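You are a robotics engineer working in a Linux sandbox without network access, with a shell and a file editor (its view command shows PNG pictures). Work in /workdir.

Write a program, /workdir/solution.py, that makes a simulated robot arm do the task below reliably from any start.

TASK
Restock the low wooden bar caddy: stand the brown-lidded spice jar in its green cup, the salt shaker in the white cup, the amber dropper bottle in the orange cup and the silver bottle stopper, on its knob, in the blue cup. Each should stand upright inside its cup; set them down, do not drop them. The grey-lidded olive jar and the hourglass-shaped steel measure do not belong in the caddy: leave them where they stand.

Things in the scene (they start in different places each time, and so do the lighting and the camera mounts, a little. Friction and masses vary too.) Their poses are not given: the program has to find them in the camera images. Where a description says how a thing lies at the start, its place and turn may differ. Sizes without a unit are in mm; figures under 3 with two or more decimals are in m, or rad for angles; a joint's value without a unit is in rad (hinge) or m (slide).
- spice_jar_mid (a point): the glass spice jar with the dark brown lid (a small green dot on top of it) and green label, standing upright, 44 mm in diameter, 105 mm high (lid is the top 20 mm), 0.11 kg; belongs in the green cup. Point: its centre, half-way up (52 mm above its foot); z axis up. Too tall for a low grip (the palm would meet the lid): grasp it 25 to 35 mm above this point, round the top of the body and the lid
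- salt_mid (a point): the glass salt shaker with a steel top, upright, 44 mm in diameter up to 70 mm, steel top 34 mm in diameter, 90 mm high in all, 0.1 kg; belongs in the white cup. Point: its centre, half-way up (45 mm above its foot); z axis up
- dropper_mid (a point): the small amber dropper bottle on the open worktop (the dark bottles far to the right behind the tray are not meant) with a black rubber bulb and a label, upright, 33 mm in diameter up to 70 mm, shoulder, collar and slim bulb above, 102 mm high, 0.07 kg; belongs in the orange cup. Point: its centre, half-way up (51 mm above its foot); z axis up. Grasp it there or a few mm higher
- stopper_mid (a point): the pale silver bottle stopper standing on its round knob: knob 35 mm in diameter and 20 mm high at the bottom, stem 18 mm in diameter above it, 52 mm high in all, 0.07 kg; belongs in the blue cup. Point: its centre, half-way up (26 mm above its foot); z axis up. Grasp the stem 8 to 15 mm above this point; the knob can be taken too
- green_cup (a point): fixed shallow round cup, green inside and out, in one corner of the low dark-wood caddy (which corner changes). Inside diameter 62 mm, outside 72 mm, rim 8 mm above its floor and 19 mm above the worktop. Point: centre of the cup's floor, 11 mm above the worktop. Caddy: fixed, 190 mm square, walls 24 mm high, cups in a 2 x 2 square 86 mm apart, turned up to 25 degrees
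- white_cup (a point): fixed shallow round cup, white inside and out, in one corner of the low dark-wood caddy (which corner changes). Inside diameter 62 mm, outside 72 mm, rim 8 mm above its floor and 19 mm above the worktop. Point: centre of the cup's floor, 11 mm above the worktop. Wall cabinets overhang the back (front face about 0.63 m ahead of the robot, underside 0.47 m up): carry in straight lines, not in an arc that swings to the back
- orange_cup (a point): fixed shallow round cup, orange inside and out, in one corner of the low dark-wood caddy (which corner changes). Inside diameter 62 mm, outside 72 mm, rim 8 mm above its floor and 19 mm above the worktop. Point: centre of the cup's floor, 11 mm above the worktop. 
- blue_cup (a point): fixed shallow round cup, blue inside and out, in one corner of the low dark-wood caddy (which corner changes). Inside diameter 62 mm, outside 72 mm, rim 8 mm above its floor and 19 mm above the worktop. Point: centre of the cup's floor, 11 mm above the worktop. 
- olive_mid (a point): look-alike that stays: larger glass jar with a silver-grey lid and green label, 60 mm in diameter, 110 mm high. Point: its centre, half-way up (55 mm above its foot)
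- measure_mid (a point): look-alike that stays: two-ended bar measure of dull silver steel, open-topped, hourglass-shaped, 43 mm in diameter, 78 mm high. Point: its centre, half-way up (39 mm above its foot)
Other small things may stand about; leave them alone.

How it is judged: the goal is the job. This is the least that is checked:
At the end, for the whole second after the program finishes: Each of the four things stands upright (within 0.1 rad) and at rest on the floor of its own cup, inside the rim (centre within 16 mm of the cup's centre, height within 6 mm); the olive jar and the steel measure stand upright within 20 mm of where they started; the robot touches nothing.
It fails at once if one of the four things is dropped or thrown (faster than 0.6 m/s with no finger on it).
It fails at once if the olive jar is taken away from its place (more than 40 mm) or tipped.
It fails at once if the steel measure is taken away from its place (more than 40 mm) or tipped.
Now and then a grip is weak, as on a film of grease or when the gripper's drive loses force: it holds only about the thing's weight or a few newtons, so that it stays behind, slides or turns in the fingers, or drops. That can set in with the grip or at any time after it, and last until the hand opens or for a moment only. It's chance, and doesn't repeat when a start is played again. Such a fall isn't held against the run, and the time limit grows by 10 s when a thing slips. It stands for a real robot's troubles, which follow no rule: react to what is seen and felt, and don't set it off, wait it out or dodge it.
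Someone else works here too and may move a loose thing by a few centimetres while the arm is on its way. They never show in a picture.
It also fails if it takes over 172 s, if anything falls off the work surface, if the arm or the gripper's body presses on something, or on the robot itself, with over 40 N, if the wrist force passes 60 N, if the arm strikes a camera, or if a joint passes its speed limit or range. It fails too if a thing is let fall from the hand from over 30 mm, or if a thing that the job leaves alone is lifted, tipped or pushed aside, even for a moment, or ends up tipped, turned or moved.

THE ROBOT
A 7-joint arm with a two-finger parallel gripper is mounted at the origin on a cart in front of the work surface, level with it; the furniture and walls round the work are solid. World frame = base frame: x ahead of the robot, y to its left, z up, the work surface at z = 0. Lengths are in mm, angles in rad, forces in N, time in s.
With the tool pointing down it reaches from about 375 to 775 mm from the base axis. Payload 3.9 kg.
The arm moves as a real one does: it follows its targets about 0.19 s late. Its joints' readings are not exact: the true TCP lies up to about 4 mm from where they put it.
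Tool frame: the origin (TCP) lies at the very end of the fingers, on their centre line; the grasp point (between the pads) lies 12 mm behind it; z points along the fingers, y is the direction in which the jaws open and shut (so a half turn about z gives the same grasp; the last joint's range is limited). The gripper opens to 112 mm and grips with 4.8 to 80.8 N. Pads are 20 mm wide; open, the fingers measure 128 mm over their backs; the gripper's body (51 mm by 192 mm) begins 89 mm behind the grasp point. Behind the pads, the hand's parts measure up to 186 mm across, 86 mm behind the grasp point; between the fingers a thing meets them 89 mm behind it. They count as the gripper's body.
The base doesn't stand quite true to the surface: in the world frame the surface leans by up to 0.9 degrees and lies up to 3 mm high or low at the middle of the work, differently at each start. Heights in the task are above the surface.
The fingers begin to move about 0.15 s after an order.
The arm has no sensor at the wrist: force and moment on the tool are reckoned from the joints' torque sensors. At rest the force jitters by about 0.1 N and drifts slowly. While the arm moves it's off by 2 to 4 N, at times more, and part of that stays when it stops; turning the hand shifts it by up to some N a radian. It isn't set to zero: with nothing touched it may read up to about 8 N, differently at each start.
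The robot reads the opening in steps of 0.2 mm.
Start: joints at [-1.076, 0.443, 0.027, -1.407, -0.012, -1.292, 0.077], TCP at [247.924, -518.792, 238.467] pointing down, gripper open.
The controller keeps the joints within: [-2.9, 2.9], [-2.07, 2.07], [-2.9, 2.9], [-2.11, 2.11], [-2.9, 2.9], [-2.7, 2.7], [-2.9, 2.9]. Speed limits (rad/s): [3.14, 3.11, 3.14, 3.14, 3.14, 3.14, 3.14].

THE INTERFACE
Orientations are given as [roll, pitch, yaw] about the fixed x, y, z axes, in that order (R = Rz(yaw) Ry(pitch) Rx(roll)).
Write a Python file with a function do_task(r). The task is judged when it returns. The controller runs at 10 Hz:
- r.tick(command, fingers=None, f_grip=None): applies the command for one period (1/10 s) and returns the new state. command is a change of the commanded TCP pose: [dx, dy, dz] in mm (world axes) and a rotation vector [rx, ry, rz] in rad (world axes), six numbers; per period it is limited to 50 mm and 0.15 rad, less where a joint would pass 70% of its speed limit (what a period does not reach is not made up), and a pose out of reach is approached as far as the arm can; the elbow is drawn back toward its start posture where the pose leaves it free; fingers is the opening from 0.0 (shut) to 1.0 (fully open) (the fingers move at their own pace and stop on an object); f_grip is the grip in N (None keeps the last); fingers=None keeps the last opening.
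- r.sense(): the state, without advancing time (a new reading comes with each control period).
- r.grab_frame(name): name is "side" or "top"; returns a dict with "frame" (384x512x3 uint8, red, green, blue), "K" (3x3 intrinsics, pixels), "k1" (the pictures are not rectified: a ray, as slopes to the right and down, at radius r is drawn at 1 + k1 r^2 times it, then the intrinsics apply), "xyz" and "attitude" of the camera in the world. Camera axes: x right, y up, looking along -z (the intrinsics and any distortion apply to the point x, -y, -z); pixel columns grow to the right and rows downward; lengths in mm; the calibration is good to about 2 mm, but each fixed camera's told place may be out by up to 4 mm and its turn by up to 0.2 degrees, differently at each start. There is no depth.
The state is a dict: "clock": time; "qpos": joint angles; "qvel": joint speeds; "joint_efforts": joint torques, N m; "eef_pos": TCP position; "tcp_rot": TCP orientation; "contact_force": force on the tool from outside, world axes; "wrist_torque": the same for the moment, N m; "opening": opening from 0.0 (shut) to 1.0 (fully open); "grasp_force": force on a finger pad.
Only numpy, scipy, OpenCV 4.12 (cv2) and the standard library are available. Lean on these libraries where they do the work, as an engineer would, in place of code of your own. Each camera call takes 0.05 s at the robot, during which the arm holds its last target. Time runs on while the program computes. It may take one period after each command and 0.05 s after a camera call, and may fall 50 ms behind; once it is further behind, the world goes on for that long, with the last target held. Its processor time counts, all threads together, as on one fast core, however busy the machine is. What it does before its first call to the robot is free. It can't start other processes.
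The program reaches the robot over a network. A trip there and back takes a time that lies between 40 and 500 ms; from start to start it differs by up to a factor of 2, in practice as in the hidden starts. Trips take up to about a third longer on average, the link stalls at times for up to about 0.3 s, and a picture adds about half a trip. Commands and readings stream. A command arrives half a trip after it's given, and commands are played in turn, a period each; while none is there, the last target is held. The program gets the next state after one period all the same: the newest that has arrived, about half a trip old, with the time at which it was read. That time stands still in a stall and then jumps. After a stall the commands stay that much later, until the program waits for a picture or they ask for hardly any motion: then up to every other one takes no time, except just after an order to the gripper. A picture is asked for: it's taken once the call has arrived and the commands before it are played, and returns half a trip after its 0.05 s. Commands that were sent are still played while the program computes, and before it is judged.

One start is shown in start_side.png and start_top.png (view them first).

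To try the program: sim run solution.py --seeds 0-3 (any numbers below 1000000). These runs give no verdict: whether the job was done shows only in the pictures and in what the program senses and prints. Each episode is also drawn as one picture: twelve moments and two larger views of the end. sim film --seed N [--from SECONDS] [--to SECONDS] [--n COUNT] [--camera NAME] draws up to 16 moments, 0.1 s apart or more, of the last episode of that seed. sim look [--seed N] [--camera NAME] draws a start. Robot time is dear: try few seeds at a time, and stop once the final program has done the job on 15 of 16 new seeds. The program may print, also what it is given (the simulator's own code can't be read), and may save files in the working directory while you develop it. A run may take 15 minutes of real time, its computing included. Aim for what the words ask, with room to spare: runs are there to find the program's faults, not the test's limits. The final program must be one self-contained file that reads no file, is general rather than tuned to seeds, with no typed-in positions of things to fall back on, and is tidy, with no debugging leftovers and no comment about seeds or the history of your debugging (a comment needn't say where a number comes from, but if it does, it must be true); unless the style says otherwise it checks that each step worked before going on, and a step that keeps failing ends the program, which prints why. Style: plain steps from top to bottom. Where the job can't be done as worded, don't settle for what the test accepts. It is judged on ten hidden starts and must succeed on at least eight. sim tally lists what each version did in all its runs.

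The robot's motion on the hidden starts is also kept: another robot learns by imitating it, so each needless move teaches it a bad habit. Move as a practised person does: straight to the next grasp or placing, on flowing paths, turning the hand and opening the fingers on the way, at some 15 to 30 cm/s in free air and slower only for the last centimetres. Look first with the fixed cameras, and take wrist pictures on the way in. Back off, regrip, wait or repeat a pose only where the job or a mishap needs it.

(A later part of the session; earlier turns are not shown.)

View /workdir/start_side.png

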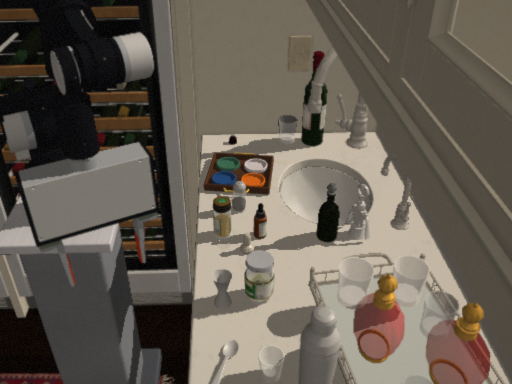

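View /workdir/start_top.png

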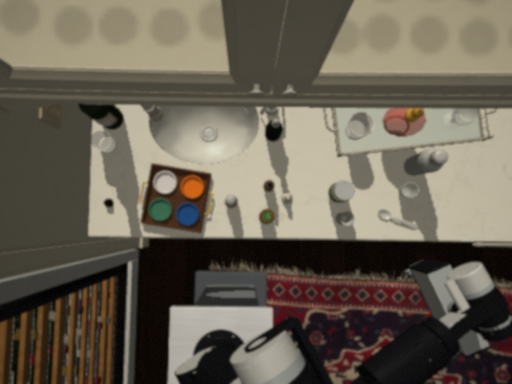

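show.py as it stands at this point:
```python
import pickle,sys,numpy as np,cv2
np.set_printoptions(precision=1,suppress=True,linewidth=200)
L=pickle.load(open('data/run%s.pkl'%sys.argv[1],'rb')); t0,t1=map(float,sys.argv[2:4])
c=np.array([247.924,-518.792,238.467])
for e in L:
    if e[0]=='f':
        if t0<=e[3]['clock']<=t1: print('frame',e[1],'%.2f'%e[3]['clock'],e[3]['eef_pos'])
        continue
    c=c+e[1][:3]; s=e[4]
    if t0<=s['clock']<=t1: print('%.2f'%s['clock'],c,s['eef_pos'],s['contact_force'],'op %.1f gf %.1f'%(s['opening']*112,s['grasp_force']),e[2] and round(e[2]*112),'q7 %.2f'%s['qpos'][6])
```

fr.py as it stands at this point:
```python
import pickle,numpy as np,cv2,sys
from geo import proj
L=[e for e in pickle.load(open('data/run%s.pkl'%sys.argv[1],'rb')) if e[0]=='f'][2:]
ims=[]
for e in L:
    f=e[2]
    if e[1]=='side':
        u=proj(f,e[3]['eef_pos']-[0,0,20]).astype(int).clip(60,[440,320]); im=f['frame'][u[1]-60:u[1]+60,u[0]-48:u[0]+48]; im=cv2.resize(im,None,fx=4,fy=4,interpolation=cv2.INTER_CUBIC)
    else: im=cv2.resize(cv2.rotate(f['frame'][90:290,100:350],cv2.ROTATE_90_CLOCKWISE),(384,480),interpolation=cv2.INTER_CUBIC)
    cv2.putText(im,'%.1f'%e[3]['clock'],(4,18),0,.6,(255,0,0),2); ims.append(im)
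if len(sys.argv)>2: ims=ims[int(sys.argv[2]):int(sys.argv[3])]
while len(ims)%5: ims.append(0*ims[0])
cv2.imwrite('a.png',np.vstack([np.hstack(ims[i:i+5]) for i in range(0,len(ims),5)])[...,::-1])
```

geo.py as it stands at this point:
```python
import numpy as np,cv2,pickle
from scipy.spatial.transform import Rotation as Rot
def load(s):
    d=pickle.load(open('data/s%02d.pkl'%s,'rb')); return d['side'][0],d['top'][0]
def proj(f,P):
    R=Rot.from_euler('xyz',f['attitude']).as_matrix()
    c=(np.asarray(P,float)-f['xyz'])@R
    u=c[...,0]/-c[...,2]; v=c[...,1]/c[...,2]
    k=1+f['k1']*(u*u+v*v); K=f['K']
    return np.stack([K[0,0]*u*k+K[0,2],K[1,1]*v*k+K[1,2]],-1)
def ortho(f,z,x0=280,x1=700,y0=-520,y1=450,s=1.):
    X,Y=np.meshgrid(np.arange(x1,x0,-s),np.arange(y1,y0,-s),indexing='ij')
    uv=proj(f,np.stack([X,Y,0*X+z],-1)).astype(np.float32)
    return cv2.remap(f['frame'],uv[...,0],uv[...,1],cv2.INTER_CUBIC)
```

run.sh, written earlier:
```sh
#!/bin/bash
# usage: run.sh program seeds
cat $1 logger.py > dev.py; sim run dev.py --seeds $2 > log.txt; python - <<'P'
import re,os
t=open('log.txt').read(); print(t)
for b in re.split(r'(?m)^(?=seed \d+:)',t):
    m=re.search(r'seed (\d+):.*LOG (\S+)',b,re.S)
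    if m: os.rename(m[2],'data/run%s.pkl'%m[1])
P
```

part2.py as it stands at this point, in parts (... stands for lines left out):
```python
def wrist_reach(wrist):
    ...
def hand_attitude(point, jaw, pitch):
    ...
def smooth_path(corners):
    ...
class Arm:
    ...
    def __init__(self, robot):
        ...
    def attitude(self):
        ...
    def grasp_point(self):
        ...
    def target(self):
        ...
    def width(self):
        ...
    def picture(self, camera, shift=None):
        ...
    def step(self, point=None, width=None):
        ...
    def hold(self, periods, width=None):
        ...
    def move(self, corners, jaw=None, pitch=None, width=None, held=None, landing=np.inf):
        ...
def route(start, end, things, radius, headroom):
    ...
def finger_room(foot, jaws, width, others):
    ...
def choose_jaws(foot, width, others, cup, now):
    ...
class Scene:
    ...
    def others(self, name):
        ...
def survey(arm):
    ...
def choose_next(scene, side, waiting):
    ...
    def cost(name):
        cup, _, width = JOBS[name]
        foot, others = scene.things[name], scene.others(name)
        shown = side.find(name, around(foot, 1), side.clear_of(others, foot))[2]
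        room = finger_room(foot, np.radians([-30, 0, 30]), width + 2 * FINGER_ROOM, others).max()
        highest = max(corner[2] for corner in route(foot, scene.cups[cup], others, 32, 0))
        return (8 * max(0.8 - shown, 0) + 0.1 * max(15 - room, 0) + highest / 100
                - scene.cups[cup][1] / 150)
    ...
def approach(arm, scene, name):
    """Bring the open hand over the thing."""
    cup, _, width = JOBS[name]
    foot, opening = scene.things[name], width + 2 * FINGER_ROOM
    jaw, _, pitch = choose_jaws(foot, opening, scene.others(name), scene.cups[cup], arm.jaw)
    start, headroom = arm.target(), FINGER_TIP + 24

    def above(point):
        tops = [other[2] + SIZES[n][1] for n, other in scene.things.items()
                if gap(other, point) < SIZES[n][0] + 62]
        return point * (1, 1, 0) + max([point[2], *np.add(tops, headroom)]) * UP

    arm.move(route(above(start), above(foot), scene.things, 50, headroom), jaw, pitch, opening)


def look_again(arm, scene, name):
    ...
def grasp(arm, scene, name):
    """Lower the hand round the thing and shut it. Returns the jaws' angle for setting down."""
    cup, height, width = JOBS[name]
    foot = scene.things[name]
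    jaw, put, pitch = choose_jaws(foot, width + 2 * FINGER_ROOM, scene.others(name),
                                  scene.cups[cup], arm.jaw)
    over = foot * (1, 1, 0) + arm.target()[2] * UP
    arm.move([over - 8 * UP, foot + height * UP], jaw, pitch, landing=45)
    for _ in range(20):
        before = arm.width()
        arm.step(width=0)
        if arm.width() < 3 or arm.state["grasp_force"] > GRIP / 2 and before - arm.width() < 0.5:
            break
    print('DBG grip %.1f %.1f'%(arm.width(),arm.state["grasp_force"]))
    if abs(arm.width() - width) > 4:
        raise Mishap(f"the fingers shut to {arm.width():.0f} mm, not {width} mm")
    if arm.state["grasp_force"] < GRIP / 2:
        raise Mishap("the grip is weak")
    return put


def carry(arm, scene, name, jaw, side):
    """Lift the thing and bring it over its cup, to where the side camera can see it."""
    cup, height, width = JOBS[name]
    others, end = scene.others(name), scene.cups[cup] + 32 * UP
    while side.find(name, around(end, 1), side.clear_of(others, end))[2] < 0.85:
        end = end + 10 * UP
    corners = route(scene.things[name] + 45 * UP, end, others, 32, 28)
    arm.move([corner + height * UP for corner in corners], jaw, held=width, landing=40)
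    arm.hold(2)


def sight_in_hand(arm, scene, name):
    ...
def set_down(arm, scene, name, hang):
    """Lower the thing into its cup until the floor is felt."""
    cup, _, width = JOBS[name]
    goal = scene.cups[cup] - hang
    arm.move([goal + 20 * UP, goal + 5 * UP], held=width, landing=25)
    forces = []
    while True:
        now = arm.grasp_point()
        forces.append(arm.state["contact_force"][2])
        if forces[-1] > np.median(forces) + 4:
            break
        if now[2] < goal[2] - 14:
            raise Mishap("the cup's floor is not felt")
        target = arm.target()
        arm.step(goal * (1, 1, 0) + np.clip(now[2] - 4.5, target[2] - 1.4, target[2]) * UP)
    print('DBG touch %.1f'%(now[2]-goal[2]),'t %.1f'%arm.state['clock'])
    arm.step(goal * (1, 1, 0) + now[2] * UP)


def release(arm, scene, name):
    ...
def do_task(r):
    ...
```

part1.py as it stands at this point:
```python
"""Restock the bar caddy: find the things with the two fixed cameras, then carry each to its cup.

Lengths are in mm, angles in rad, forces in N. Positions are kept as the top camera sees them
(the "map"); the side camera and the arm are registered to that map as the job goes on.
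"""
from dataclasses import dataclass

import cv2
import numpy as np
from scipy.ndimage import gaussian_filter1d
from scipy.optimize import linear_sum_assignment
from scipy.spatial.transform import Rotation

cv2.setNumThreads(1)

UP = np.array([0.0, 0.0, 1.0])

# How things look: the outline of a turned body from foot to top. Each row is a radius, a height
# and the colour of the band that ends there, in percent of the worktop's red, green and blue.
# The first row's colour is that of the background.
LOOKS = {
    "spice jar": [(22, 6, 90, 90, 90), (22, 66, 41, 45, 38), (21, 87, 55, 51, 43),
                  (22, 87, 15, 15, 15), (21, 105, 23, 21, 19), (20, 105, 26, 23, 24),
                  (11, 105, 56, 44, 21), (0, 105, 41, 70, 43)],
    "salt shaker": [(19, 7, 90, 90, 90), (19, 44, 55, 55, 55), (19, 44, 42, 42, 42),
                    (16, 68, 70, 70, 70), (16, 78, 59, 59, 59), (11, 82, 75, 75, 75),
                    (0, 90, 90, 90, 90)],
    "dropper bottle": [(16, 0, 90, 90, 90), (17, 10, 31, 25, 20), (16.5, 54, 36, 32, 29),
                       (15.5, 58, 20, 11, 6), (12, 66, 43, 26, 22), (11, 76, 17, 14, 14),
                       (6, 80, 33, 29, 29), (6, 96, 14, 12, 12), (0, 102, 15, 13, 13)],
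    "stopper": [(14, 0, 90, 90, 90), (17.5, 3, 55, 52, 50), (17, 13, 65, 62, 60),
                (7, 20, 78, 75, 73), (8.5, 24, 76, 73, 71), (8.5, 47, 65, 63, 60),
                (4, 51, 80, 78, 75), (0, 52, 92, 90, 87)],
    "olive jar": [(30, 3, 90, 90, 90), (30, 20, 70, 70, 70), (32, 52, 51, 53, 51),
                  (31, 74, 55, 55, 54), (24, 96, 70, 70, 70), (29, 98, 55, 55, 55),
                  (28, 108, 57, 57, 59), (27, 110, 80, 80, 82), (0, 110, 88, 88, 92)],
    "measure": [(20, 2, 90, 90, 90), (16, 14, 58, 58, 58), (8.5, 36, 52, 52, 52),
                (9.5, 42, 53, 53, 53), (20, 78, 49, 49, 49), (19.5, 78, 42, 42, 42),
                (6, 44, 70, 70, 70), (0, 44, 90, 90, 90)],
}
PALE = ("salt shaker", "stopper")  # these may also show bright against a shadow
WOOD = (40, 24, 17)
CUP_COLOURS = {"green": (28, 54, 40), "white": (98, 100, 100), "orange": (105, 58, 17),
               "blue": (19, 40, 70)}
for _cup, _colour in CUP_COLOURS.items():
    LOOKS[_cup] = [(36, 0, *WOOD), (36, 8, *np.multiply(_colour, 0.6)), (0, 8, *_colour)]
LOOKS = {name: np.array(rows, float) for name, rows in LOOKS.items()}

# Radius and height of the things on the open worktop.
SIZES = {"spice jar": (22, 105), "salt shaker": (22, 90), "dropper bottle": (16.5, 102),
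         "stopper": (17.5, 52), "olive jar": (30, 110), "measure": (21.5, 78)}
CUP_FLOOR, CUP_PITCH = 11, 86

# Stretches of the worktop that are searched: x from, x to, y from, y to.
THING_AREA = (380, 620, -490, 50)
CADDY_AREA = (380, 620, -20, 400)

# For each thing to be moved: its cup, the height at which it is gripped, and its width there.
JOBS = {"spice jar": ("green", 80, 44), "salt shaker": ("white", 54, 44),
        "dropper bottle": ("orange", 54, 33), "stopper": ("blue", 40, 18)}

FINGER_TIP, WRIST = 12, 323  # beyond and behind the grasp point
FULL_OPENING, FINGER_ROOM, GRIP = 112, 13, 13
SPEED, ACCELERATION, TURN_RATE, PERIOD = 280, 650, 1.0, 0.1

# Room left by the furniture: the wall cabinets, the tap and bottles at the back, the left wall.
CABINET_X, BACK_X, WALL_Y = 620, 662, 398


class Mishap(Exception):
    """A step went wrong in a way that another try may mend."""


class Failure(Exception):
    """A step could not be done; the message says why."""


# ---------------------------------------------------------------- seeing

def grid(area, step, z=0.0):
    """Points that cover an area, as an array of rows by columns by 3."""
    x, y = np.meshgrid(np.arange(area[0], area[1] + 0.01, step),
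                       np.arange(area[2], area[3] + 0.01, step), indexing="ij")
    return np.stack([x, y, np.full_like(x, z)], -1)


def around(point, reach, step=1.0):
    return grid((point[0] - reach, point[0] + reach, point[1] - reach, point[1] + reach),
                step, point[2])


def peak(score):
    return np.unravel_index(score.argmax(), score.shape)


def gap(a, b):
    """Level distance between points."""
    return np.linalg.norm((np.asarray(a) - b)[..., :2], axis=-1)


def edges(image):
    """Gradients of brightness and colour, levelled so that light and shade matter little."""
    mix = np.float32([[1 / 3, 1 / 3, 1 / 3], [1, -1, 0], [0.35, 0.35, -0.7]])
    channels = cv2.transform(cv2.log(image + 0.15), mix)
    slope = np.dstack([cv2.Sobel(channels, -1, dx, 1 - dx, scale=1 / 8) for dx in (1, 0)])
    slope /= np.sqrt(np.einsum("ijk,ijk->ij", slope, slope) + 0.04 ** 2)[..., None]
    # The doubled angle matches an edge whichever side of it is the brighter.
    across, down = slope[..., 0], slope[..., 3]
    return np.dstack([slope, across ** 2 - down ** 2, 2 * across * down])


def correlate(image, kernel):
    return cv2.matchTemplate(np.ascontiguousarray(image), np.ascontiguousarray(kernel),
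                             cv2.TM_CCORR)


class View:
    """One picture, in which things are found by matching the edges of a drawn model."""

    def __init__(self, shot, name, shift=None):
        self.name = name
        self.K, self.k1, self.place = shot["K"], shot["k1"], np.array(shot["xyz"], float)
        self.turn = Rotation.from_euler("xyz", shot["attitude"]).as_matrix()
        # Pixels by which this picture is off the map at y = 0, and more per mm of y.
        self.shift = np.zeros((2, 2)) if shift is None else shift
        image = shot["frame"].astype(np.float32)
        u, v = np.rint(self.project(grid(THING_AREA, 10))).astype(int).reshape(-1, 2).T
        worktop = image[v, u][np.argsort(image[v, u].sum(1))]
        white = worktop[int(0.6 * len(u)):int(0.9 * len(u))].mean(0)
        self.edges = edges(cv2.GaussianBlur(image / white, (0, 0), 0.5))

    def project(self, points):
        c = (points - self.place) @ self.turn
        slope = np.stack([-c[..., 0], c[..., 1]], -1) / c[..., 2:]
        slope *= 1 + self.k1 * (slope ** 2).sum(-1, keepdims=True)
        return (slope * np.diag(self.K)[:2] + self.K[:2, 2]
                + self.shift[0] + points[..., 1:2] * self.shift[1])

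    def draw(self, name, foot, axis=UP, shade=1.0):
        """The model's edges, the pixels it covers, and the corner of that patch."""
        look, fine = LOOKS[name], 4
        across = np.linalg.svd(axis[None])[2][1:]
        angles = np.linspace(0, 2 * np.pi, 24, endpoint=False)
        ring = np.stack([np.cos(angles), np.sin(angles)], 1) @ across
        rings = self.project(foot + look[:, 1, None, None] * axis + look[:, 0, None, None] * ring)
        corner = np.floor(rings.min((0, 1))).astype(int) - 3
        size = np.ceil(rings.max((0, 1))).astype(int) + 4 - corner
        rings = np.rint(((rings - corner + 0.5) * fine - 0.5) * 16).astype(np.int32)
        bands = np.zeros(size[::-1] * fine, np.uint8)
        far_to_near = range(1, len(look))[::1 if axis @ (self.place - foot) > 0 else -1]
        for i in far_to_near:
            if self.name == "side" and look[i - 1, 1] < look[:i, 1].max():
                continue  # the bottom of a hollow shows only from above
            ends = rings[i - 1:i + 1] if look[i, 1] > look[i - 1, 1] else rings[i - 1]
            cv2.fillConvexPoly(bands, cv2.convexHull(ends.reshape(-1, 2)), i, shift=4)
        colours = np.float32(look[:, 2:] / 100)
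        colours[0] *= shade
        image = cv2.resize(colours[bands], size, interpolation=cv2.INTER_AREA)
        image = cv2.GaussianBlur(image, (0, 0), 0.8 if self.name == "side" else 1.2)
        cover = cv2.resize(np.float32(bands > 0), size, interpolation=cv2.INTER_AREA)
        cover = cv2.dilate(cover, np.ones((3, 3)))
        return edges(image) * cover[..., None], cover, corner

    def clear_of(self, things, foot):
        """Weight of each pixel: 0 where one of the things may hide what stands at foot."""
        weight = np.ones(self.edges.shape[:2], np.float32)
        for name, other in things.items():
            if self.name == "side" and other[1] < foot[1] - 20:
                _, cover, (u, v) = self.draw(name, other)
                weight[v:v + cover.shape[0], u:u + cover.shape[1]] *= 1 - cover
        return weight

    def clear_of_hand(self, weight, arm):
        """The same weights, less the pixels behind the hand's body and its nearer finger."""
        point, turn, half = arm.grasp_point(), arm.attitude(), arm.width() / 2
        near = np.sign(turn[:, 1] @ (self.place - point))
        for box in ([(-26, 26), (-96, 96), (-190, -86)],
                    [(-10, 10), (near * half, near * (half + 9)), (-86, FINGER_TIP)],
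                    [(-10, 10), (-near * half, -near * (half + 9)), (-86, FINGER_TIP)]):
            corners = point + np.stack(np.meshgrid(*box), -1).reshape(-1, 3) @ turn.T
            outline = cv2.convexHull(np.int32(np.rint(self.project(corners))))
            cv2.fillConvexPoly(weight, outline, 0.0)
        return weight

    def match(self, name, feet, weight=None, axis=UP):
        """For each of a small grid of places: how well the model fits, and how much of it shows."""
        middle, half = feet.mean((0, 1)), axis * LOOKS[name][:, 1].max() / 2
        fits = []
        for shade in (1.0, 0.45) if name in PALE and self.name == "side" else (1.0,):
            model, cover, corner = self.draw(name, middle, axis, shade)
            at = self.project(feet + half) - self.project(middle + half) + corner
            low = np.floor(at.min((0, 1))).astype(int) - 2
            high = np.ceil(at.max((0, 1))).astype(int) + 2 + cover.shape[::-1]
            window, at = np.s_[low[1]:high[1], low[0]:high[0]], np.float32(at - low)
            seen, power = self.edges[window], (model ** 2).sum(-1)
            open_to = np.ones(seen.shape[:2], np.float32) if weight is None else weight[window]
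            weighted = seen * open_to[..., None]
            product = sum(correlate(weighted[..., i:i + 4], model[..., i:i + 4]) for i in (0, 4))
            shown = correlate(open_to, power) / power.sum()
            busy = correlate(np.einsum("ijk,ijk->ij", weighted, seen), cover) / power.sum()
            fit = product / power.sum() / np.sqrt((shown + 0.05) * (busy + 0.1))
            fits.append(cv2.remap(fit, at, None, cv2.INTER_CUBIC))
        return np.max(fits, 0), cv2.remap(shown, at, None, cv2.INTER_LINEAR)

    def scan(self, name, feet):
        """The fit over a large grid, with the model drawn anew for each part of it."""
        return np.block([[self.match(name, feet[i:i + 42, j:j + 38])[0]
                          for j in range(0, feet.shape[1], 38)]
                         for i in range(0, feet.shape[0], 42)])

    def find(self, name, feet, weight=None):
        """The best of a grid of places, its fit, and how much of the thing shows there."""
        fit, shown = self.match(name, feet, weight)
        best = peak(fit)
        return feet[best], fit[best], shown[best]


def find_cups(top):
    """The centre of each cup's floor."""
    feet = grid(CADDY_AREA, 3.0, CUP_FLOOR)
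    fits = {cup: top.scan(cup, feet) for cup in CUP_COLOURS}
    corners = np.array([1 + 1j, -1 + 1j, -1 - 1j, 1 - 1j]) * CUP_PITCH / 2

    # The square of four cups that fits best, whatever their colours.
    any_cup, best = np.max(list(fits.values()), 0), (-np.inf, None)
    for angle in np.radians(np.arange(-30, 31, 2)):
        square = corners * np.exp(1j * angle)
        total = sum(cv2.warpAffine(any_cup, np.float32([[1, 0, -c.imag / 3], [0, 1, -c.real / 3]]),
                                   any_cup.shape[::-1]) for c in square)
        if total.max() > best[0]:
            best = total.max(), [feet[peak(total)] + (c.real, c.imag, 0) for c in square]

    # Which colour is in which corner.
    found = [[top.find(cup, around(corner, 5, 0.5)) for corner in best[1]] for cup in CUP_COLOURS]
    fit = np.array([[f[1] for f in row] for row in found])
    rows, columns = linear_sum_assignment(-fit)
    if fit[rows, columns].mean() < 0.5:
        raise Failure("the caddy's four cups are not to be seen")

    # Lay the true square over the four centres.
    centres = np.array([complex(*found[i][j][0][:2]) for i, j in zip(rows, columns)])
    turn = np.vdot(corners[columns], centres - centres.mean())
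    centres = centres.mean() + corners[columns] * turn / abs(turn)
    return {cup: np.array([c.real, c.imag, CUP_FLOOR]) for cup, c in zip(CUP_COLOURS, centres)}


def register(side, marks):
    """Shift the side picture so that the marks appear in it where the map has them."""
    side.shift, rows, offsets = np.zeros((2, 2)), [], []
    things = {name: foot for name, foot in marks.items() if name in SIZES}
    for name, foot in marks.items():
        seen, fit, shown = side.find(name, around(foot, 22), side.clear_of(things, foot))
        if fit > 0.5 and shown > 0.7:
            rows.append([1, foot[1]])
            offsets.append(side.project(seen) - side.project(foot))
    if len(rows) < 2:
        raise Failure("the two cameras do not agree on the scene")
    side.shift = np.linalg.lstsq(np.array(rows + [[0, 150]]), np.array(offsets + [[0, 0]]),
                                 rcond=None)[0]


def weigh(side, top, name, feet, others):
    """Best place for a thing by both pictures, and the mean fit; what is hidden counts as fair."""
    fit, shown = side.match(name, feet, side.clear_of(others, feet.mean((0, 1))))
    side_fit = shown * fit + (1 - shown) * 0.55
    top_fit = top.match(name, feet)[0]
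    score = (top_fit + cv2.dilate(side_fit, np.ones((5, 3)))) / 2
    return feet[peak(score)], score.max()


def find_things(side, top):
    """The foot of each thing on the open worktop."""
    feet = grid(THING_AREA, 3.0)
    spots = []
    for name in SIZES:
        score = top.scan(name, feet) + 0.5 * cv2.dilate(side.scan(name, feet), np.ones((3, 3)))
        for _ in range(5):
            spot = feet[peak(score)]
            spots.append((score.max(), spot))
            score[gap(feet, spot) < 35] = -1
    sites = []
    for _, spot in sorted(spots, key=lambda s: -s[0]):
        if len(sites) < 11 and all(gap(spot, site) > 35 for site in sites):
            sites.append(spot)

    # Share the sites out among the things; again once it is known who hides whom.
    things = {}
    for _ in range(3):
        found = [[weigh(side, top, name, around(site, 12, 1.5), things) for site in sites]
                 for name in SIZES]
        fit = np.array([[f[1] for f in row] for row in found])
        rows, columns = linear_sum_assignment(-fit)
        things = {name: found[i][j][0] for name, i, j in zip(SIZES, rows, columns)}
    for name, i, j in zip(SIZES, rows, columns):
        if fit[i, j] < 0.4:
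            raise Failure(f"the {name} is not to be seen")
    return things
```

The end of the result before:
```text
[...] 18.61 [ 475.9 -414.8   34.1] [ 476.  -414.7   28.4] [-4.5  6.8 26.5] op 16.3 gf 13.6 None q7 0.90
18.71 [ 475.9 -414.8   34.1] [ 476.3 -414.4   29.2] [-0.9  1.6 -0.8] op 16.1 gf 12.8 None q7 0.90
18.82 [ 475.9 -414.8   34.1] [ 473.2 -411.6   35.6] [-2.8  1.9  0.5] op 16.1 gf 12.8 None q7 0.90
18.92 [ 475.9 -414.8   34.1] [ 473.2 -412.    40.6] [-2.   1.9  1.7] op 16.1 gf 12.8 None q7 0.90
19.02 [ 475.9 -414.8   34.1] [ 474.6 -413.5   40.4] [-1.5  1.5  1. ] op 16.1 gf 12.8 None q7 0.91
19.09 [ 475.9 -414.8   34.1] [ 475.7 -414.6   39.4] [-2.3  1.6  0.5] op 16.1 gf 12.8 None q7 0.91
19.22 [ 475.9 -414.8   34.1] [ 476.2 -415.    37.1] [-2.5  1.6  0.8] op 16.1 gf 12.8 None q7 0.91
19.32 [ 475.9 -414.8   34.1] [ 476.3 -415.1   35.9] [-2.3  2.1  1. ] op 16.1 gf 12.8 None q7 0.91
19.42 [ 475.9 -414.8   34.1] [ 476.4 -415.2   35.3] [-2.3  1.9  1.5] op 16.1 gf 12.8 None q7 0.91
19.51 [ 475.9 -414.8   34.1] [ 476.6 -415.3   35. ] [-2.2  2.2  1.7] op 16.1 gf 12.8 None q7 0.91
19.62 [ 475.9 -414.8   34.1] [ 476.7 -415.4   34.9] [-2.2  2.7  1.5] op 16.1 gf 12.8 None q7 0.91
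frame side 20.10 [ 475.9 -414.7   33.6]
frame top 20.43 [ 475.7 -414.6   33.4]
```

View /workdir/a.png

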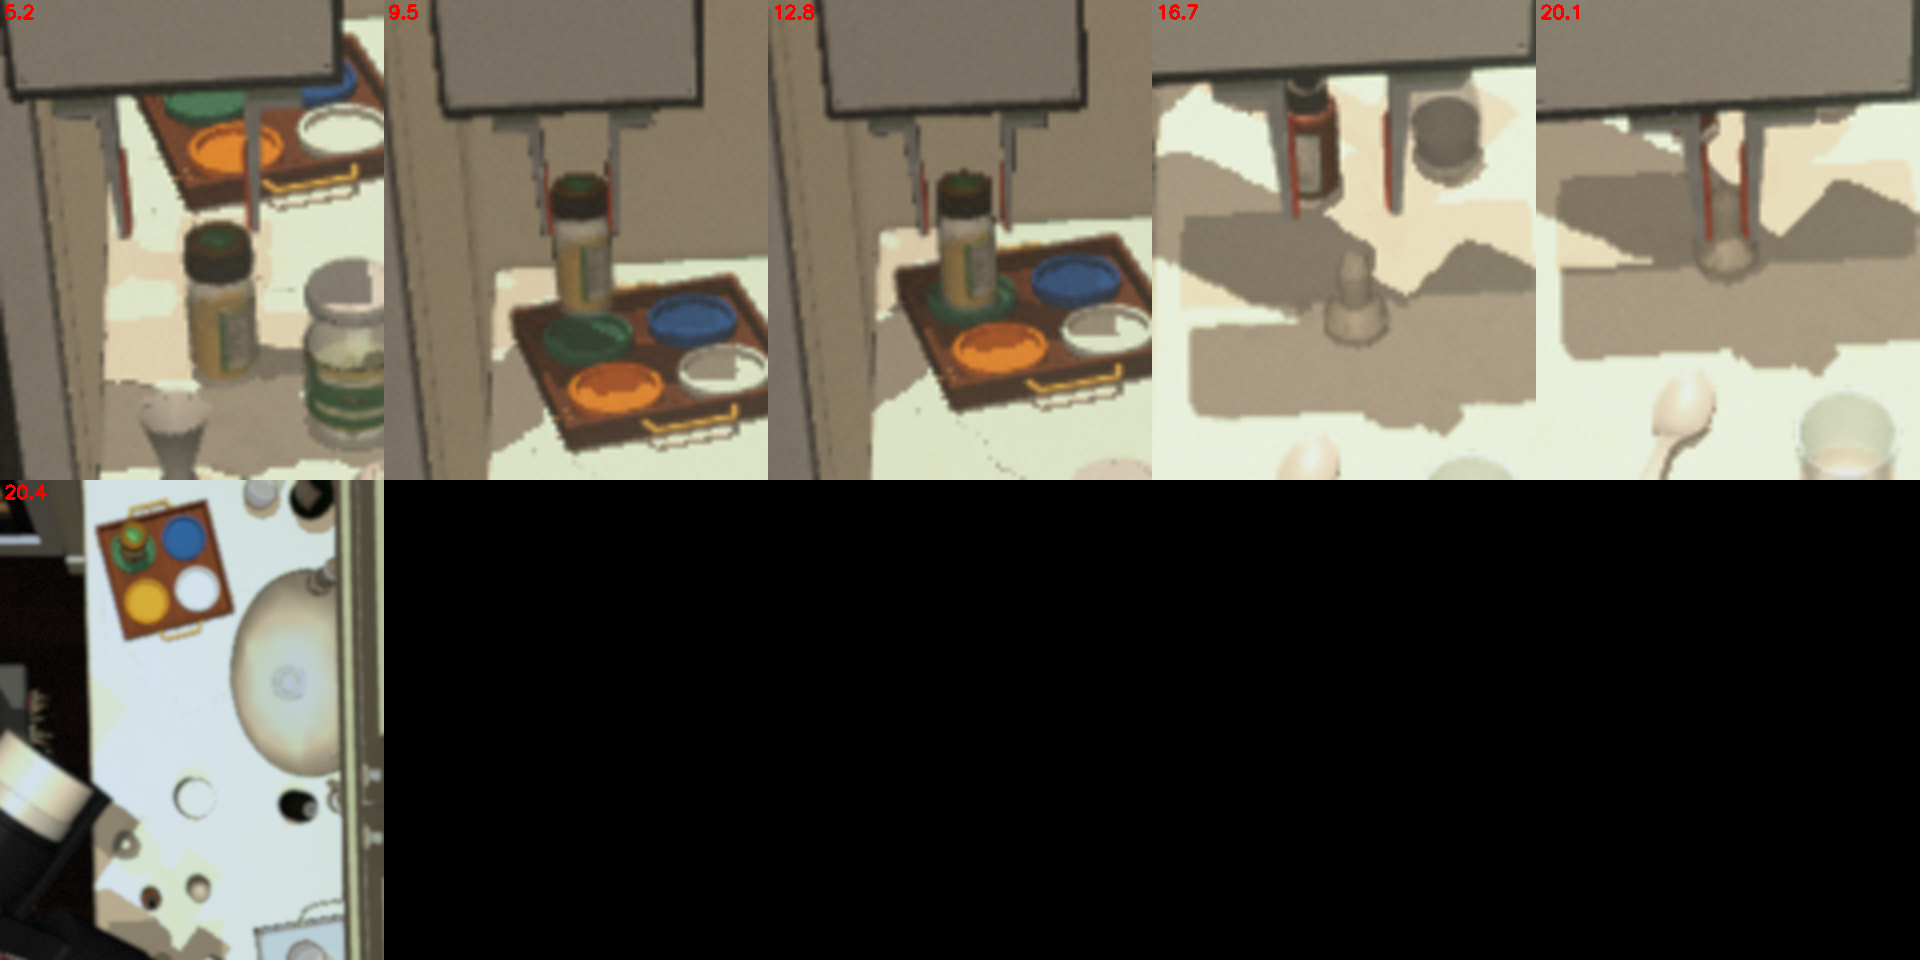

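```bash
cd /workdir; python - <<'E'
s=open('part2.py').read()
s=s.replace('''    for _ in range(20):
        before = arm.width()
        arm.step(width=0)
''','''    for _ in range(20):
        before = arm.width()
        # Aim a little higher, lest the arm, still settling, press the gripped thing down.
        arm.step(foot + (height + 1.5) * UP, width=0)
''')
a=s.index('    arm.move([goal + 20');b=s.index("    print('DBG touch")
s=s[:a]+'''    lowest = min(goal[2], scene.cups[cup][2] + height) - 10
    arm.move([goal + 20 * UP, goal + 3 * UP], held=width, landing=25)
    forces = []
    for _ in range(80):
        now = arm.grasp_point()[2]
        forces.append(arm.state["contact_force"][2])
        if forces[-1] > np.median(forces) + 4.5 or now < lowest:
            break
        # Creep down, never far ahead of the arm: its readings come late.
        target = arm.target()[2]
        arm.step(goal * (1, 1, 0) + np.clip(min(now - 5, goal[2] - 2), target - 1.2, target) * UP)
'''+s[b:]
s=s.replace('(now[2]-goal[2])','(now-goal[2])').replace('now[2] * UP)','(now + 0.3) * UP)').replace('''    cup, _, width = JOBS[name]
    goal =''','''    cup, height, width = JOBS[name]
    goal =''')
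open('part2.py','w').write(s)
s=open('part1.py').read()
s=s.replace('112, 13, 13','112, 13, 10').replace('("blue", 40, 18)','("blue", 39, 17)')
open('part1.py','w').write(s)
E
cat part1.py part2.py > try.py; ./run.sh try.py 7-10
```

```text
seed 7: ran (8.77 s, 1.74 s of it while the program computed)
  peaks (forces smoothed over 0.04 s; joint_speed as a share of its limit): {'wrist_N': 3.1, 'joint_speed': 0.14}
  printed:
    DBG {'spice jar': array([ 412., -416.]), 'salt shaker': array([ 588., -204.]), 'dropper bottle': array([ 574., -352.]), 'stopper': array([ 544., -284.]), 'olive jar': array([ 414., -118.]), 'measure': array([ 413., -262.])} {'green': array([490., 248.]), 'white': array([555., 145.]), 'orange': array([574., 229.]), 'blue': array([471., 164.])} [-2.  0.  0.]
    DBG look salt shaker [ 0. -2.] fit 0.57 shown 0.98 next 0.40 jaw 1.05
    DBG grip 37.2 10.1
    Stopped: the fingers shut to 37 mm, not 44 mm. 6.3333
    LOG data/r1799219230162822185.pkl
seed 8: ran (31.08 s, 1.94 s of it while the program computed)
  peaks (forces smoothed over 0.04 s; joint_speed as a share of its limit): {'wrist_N': 23.78, 'joint_speed': 0.33}; upsets: ['spice_jar was moved 16 mm at 4.6 s']
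  printed:
    DBG {'spice jar': array([438., -84.]), 'salt shaker': array([ 534., -288.]), 'dropper bottle': array([ 455., -301.]), 'stopper': array([ 474., -414.]), 'olive jar': array([ 527., -134.]), 'measure': array([ 416., -210.])} {'green': array([442., 269.]), 'white': array([546., 205.]), 'orange': array([462., 185.]), 'blue': array([526., 288.])} [0.9 0.  0. ]
    DBG look spice jar [ 8. 14.] fit 0.72 shown 1.00 next 0.47 jaw 0.00
    The spice jar has been moved by 16 mm.
    DBG grip 43.6 10.0
    DBG hand [ 1.5  0.  -2.5] fit 0.42 shown 0.89 t 9.5
    DBG touch 5.4 t 10.4
    DBG placed [0. 1.] fit 0.42 shown 1.00
    DBG look stopper [0. 0.] fit 0.52 shown 1.00 next 0.42 jaw 0.00
    DBG grip 16.3 10.2
    DBG hand [ 2.   0.  -4.5] fit 0.34 shown 0.81 t 20.9
    DBG touch -4.4 t 22.8
    DBG placed [-2. -6.] fit 0.52 shown 1.00
    DBG look salt shaker [-1.  0.] fit 0.61 shown 1.00 next 0.31 jaw 0.00
    DBG grip 37.2 10.1
    Stopped: the fingers shut to 37 mm, not 44 mm. 28.475
    LOG data/r1799219256741437460.pkl
seed 9: ran (11.27 s, 2.15 s of it while the program computed)
  peaks (forces smoothed over 0.04 s; joint_speed as a share of its limit): {'wrist_N': 8.88, 'joint_speed': 0.32}; upsets: ['spice_jar was moved 22 mm at 4.7 s']
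  printed:
    DBG {'spice jar': array([ 582., -152.]), 'salt shaker': array([ 558., -354.]), 'dropper bottle': array([ 454., -355.]), 'stopper': array([518., -26.]), 'olive jar': array([ 450., -224.]), 'measure': array([ 436., -102.])} {'green': array([549., 192.]), 'white': array([567., 108.]), 'orange': array([483.,  90.]), 'blue': array([465., 174.])} [-4.1  0.   0. ]
    DBG look stopper [-1. -3.] fit 0.73 shown 1.00 next 0.40 jaw 0.00
    DBG grip 16.1 10.0
    DBG hand [ 0.5  0.  -7. ] fit 0.29 shown 0.80 t 8.9
    Stopped: it does not hang upright in the hand. 8.9
    LOG data/r1799219234400730390.pkl
seed 10: ran (8.93 s, 1.99 s of it while the program computed)
  peaks (forces smoothed over 0.04 s; joint_speed as a share of its limit): {'wrist_N': 6.57, 'joint_speed': 0.34}
  printed:
    DBG {'spice jar': array([ 524., -134.]), 'salt shaker': array([ 406., -145.]), 'dropper bottle': array([ 436., -276.]), 'stopper': array([425., -70.]), 'olive jar': array([ 412., -390.]), 'measure': array([ 545., -223.])} {'green': array([543.,  78.]), 'white': array([485., 184.]), 'orange': array([567., 160.]), 'blue': array([460., 102.])} [-0.7  0.   0. ]
    DBG look salt shaker [ 1. -2.] fit 0.52 shown 1.00 next 0.29 jaw 0.00
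    DBG grip 37.6 10.4
    Stopped: the fingers shut to 38 mm, not 44 mm. 6.4167
    LOG data/r1799219232008220125.pkl
seed 7 drawn, picture: /workdir/pics/film_31_7.png
seed 8 drawn, picture: /workdir/pics/film_31_8.png
seed 9 drawn, picture: /workdir/pics/film_31_9.png
seed 10 drawn, picture: /workdir/pics/film_31_10.png
4 run
```

```bash
cd /workdir; python show.py 8 9.4 11.5; python show.py 8 21 23.5; python fr.py 9; cp a.png b.png; python fr.py 8;  python -c "
import cv2,numpy as np; cv2.imwrite('a.png',np.vstack([cv2.imread('a.png'),cv2.imread('b.png')]))"
```

View /workdir/a.png

```text
frame side 9.46 [442.9 270.  111.7]
9.53 [443.2 268.7 109.1] [443.3 269.3 111.7] [-2.8  2.9 -0.1] op 43.6 gf 10.0 None q7 2.22
9.65 [442.7 268.7 101.7] [443.7 268.6 111.8] [-2.6  3.2 -0.1] op 43.6 gf 10.0 None q7 2.22
9.72 [442.3 268.7  94.9] [443.8 268.4 111.8] [-2.3  2.9  0.4] op 43.6 gf 8.5 None q7 2.22
9.84 [442.1 268.7  90.1] [443.3 268.4 111. ] [-2.1  2.7  1. ] op 43.8 gf 10.0 None q7 2.22
9.92 [441.9 268.7  86.8] [443.7 268.8 109.3] [-1.7  2.4  0.7] op 43.8 gf 10.0 None q7 2.22
10.06 [441.9 268.7  85.1] [444.3 269.7 103. ] [-3.4  2.   0.7] op 43.8 gf 10.0 None q7 2.22
10.14 [441.9 268.7  83.9] [443.3 269.3  97.9] [-3.2  1.   0.8] op 43.8 gf 10.0 None q7 2.22
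10.22 [441.9 268.7  82.7] [442.7 269.   93.8] [-2.6  1.5  0.7] op 43.8 gf 10.0 None q7 2.22
10.36 [441.9 268.7  81.5] [442.1 268.8  88.1] [-1.8  0.8  0.7] op 43.8 gf 10.0 None q7 2.22
10.43 [441.9 268.7  80.3] [442.3 269.   86.9] [-2.2  2.1 18.2] op 43.8 gf 10.0 None q7 2.21
10.53 [441.9 268.7  87.8] [442.5 269.   86.7] [-5.9  0.1 23.7] op 43.8 gf 10.0 None q7 2.21
10.65 [441.9 268.7  87.8] [443.  269.2  85.7] [-4.8  0.2 24. ] op 43.6 gf 10.0 70 q7 2.21
10.76 [441.9 268.7  87.8] [443.2 269.3  84.6] [-4.4  0.  23.6] op 43.6 gf 10.0 70 q7 2.21
10.82 [441.9 268.7  87.8] [443.2 269.2  84.3] [-2.6  1.1 20.8] op 43.6 gf 10.0 70 q7 2.21
frame side 11.31 [440.6 267.8  85.1]
11.42 [441.9 268.7  91.1] [440.9 268.1  85.5] [-1.3  2.7  0.9] op 70.1 gf 0.0 None q7 2.20
21.05 [526.3 288.2  61.5] [527.5 288.3  70.9] [-2.6  1.9  1.4] op 16.3 gf 9.8 None q7 2.18
21.18 [525.7 288.2  55.3] [527.4 288.2  70.7] [-2.8  1.2  1.3] op 16.3 gf 9.8 None q7 2.18
21.28 [525.4 288.2  50.8] [526.9 288.   69.8] [-2.   1.4  1.3] op 16.3 gf 9.8 None q7 2.18
21.37 [525.2 288.2  47.7] [527.5 288.5  67.6] [-2.   1.6  1.7] op 16.3 gf 9.8 None q7 2.18
21.48 [525.2 288.2  46.1] [528.  289.2  62. ] [-0.8  2.6  1. ] op 16.3 gf 9.8 None q7 2.18
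21.57 [525.2 288.2  44.9] [526.6 288.8  56.3] [-1.4  1.2 -0.6] op 16.3 gf 9.8 None q7 2.18
21.68 [525.2 288.2  43.7] [525.7 288.4  50.9] [-2.6  1.4  0.7] op 16.3 gf 9.8 None q7 2.18
21.77 [525.2 288.2  42.5] [525.4 288.4  48.4] [-2.2  1.8  1.7] op 16.3 gf 9.8 None q7 2.17
21.88 [525.2 288.2  41.3] [525.3 288.3  46.4] [-2.1  1.   2.1] op 16.3 gf 9.8 None q7 2.17
21.98 [525.2 288.2  41.1] [525.3 288.4  45.2] [-2.4  0.2  2.2] op 16.3 gf 9.8 None q7 2.17
22.07 [525.2 288.2  40.8] [525.3 288.3  43.8] [-2.5  0.4  2.1] op 16.3 gf 9.8 None q7 2.17
22.18 [525.2 288.2  39.6] [525.2 288.3  42.5] [-2.7 -0.   2.4] op 16.3 gf 9.8 None q7 2.17
22.27 [525.2 288.2  38.4] [525.1 288.2  41.7] [-3.1  0.6  2.5] op 16.3 gf 9.8 None q7 2.17
22.37 [525.2 288.2  37.3] [525.1 288.3  41.2] [-2.7  0.7  2. ] op 16.3 gf 9.8 None q7 2.17
22.46 [525.2 288.2  36.8] [525.2 288.3  40.7] [-2.4  1.3  1.8] op 16.3 gf 9.8 None q7 2.17
22.57 [525.2 288.2  36.3] [525.3 288.3  39.6] [-1.9  1.1  1.5] op 16.3 gf 9.8 None q7 2.17
22.68 [525.2 288.2  35.2] [525.3 288.3  38.4] [-1.9  1.   2. ] op 16.3 gf 9.9 None q7 2.17
22.77 [525.2 288.2  34.1] [525.2 288.5  38.1] [-4.   1.6 12. ] op 16.3 gf 10.2 None q7 2.16
22.88 [525.2 288.2  39.1] [525.1 288.5  38.1] [-5.6  1.2 17.4] op 16.3 gf 10.3 None q7 2.16
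22.98 [525.2 288.2  39.1] [525.  288.5  37.9] [-7.3  1.  24.2] op 16.3 gf 10.5 43 q7 2.16
23.07 [525.2 288.2  39.1] [525.3 288.5  37.7] [-7.5  1.5 27.5] op 16.3 gf 10.6 43 q7 2.16
23.18 [525.2 288.2  39.1] [525.3 288.5  37.8] [-6.   1.9 24.7] op 16.3 gf 10.6 43 q7 2.16
```

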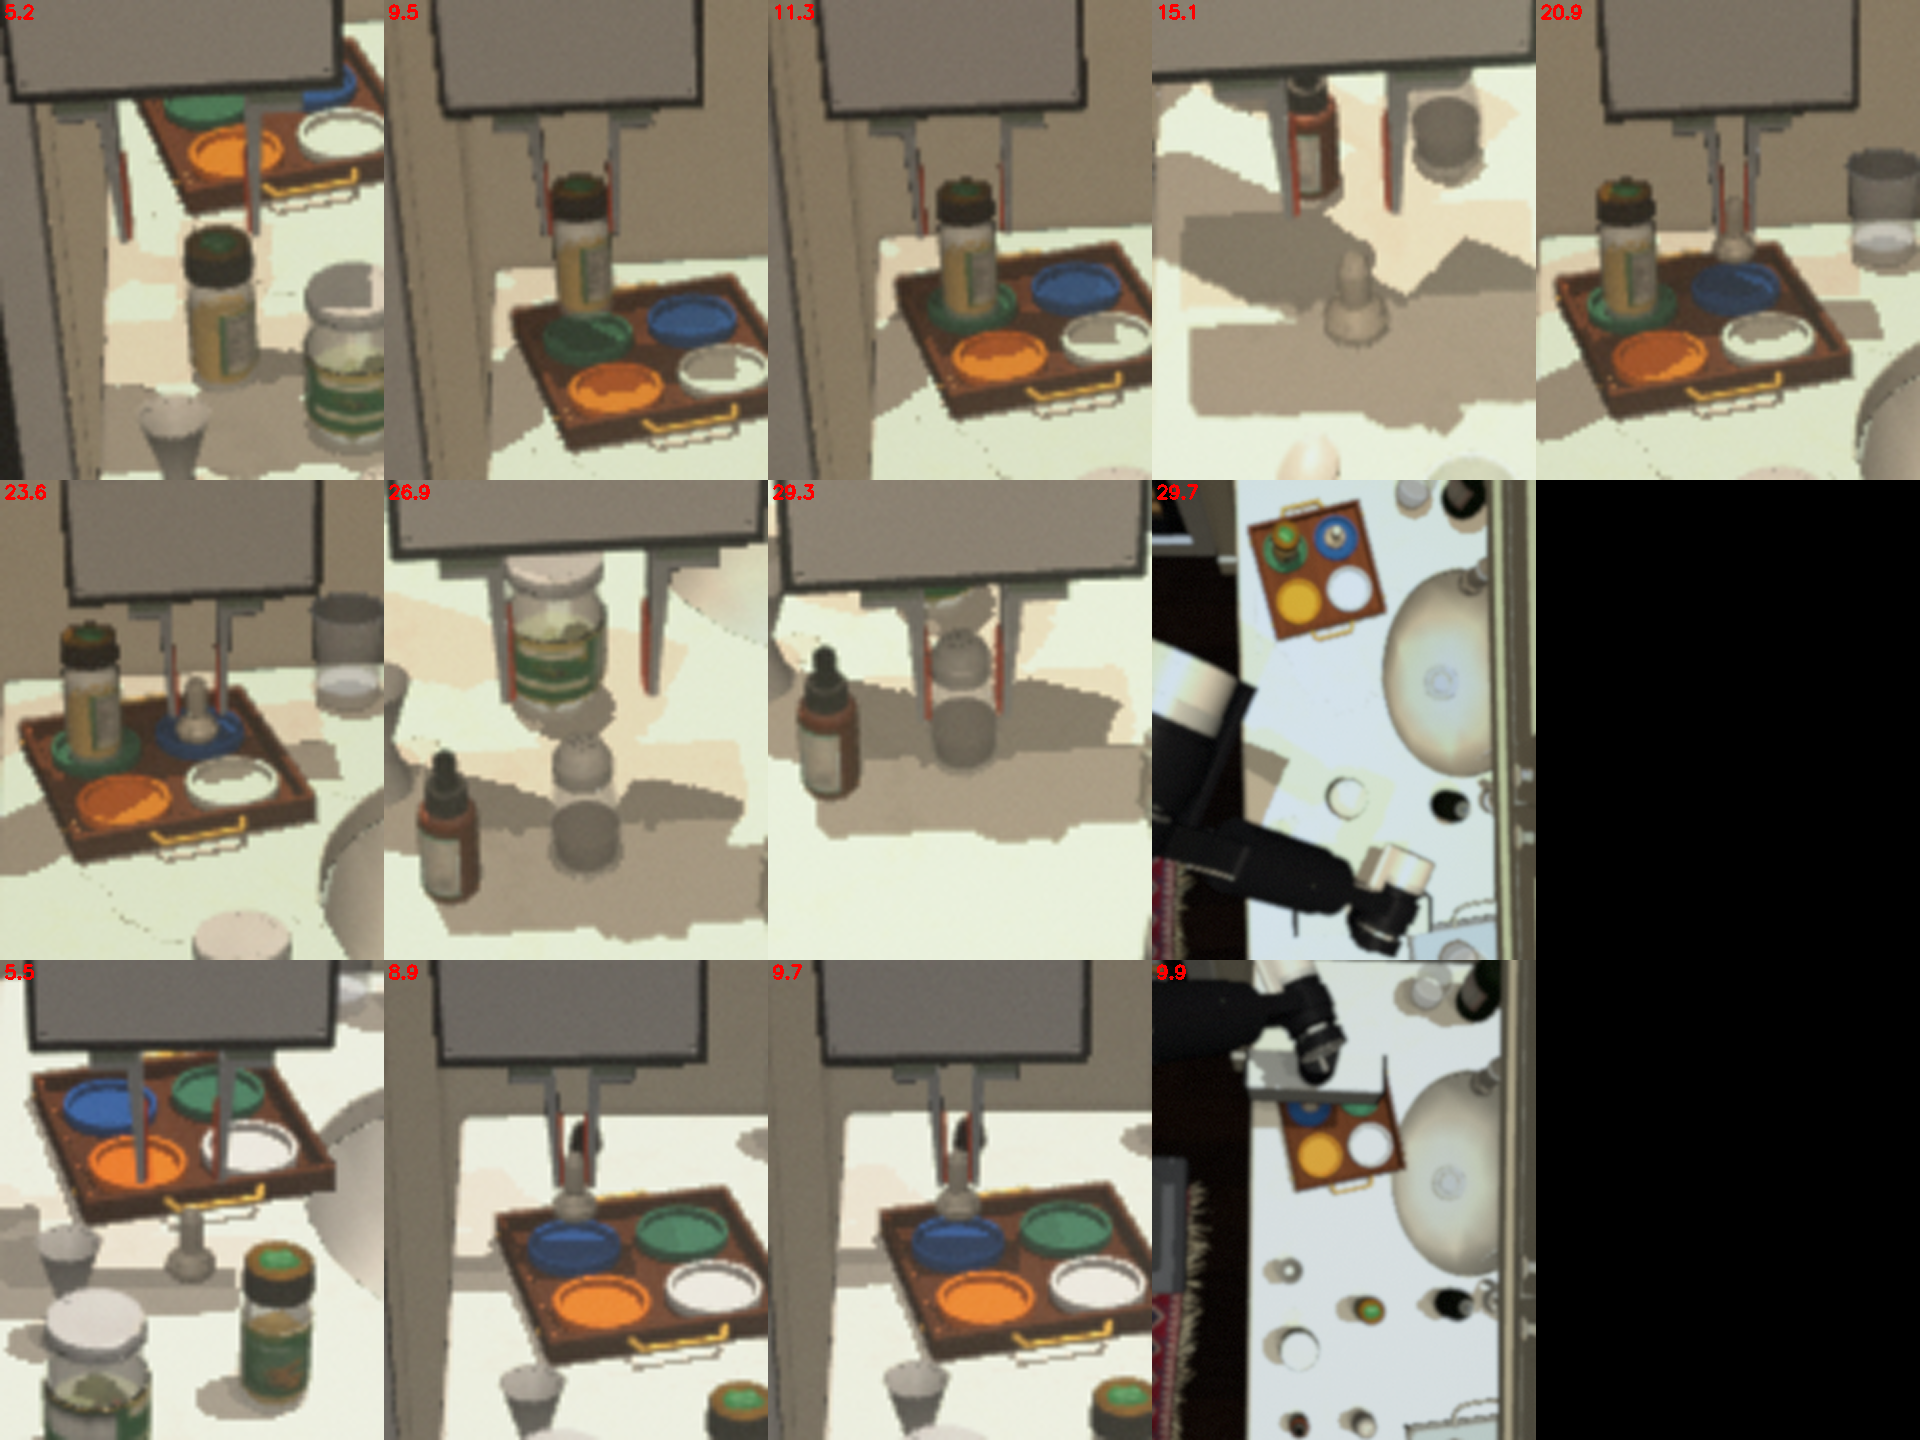

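```bash
cd /workdir; python - <<'E'
import pickle,numpy as np,cv2
from geo import *
ims=[]
for s,i in ((7,2),(7,3),(10,2),(9,3),(8,5),(8,0)):
    e=[e for e in pickle.load(open('data/run%d.pkl'%s,'rb')) if e[0]=='f'][i]; f=e[2]; st=e[3]
    R=Rot.from_euler('xyz',st['tcp_rot']).as_matrix(); g=st['eef_pos']-12*R[:,2]
    u=(proj(f,g+[0,0,90]).astype(int)-[75,70]).clip(0); im=cv2.resize(f['frame'][u[1]:u[1]+140,u[0]:u[0]+150],None,fx=4,fy=4,interpolation=cv2.INTER_NEAREST)
    for c in np.stack(np.meshgrid((-25.5,25.5),(-96,96),(-89,-190)),-1).reshape(-1,3): cv2.circle(im,((proj(f,g+R@c)-u)*4+1.5).astype(int),2,(255,0,0),-1)
    ims.append(im)
cv2.imwrite('a.png',np.vstack([np.hstack(ims[:3]),np.hstack(ims[3:])])[...,::-1])
E
```

View /workdir/a.png

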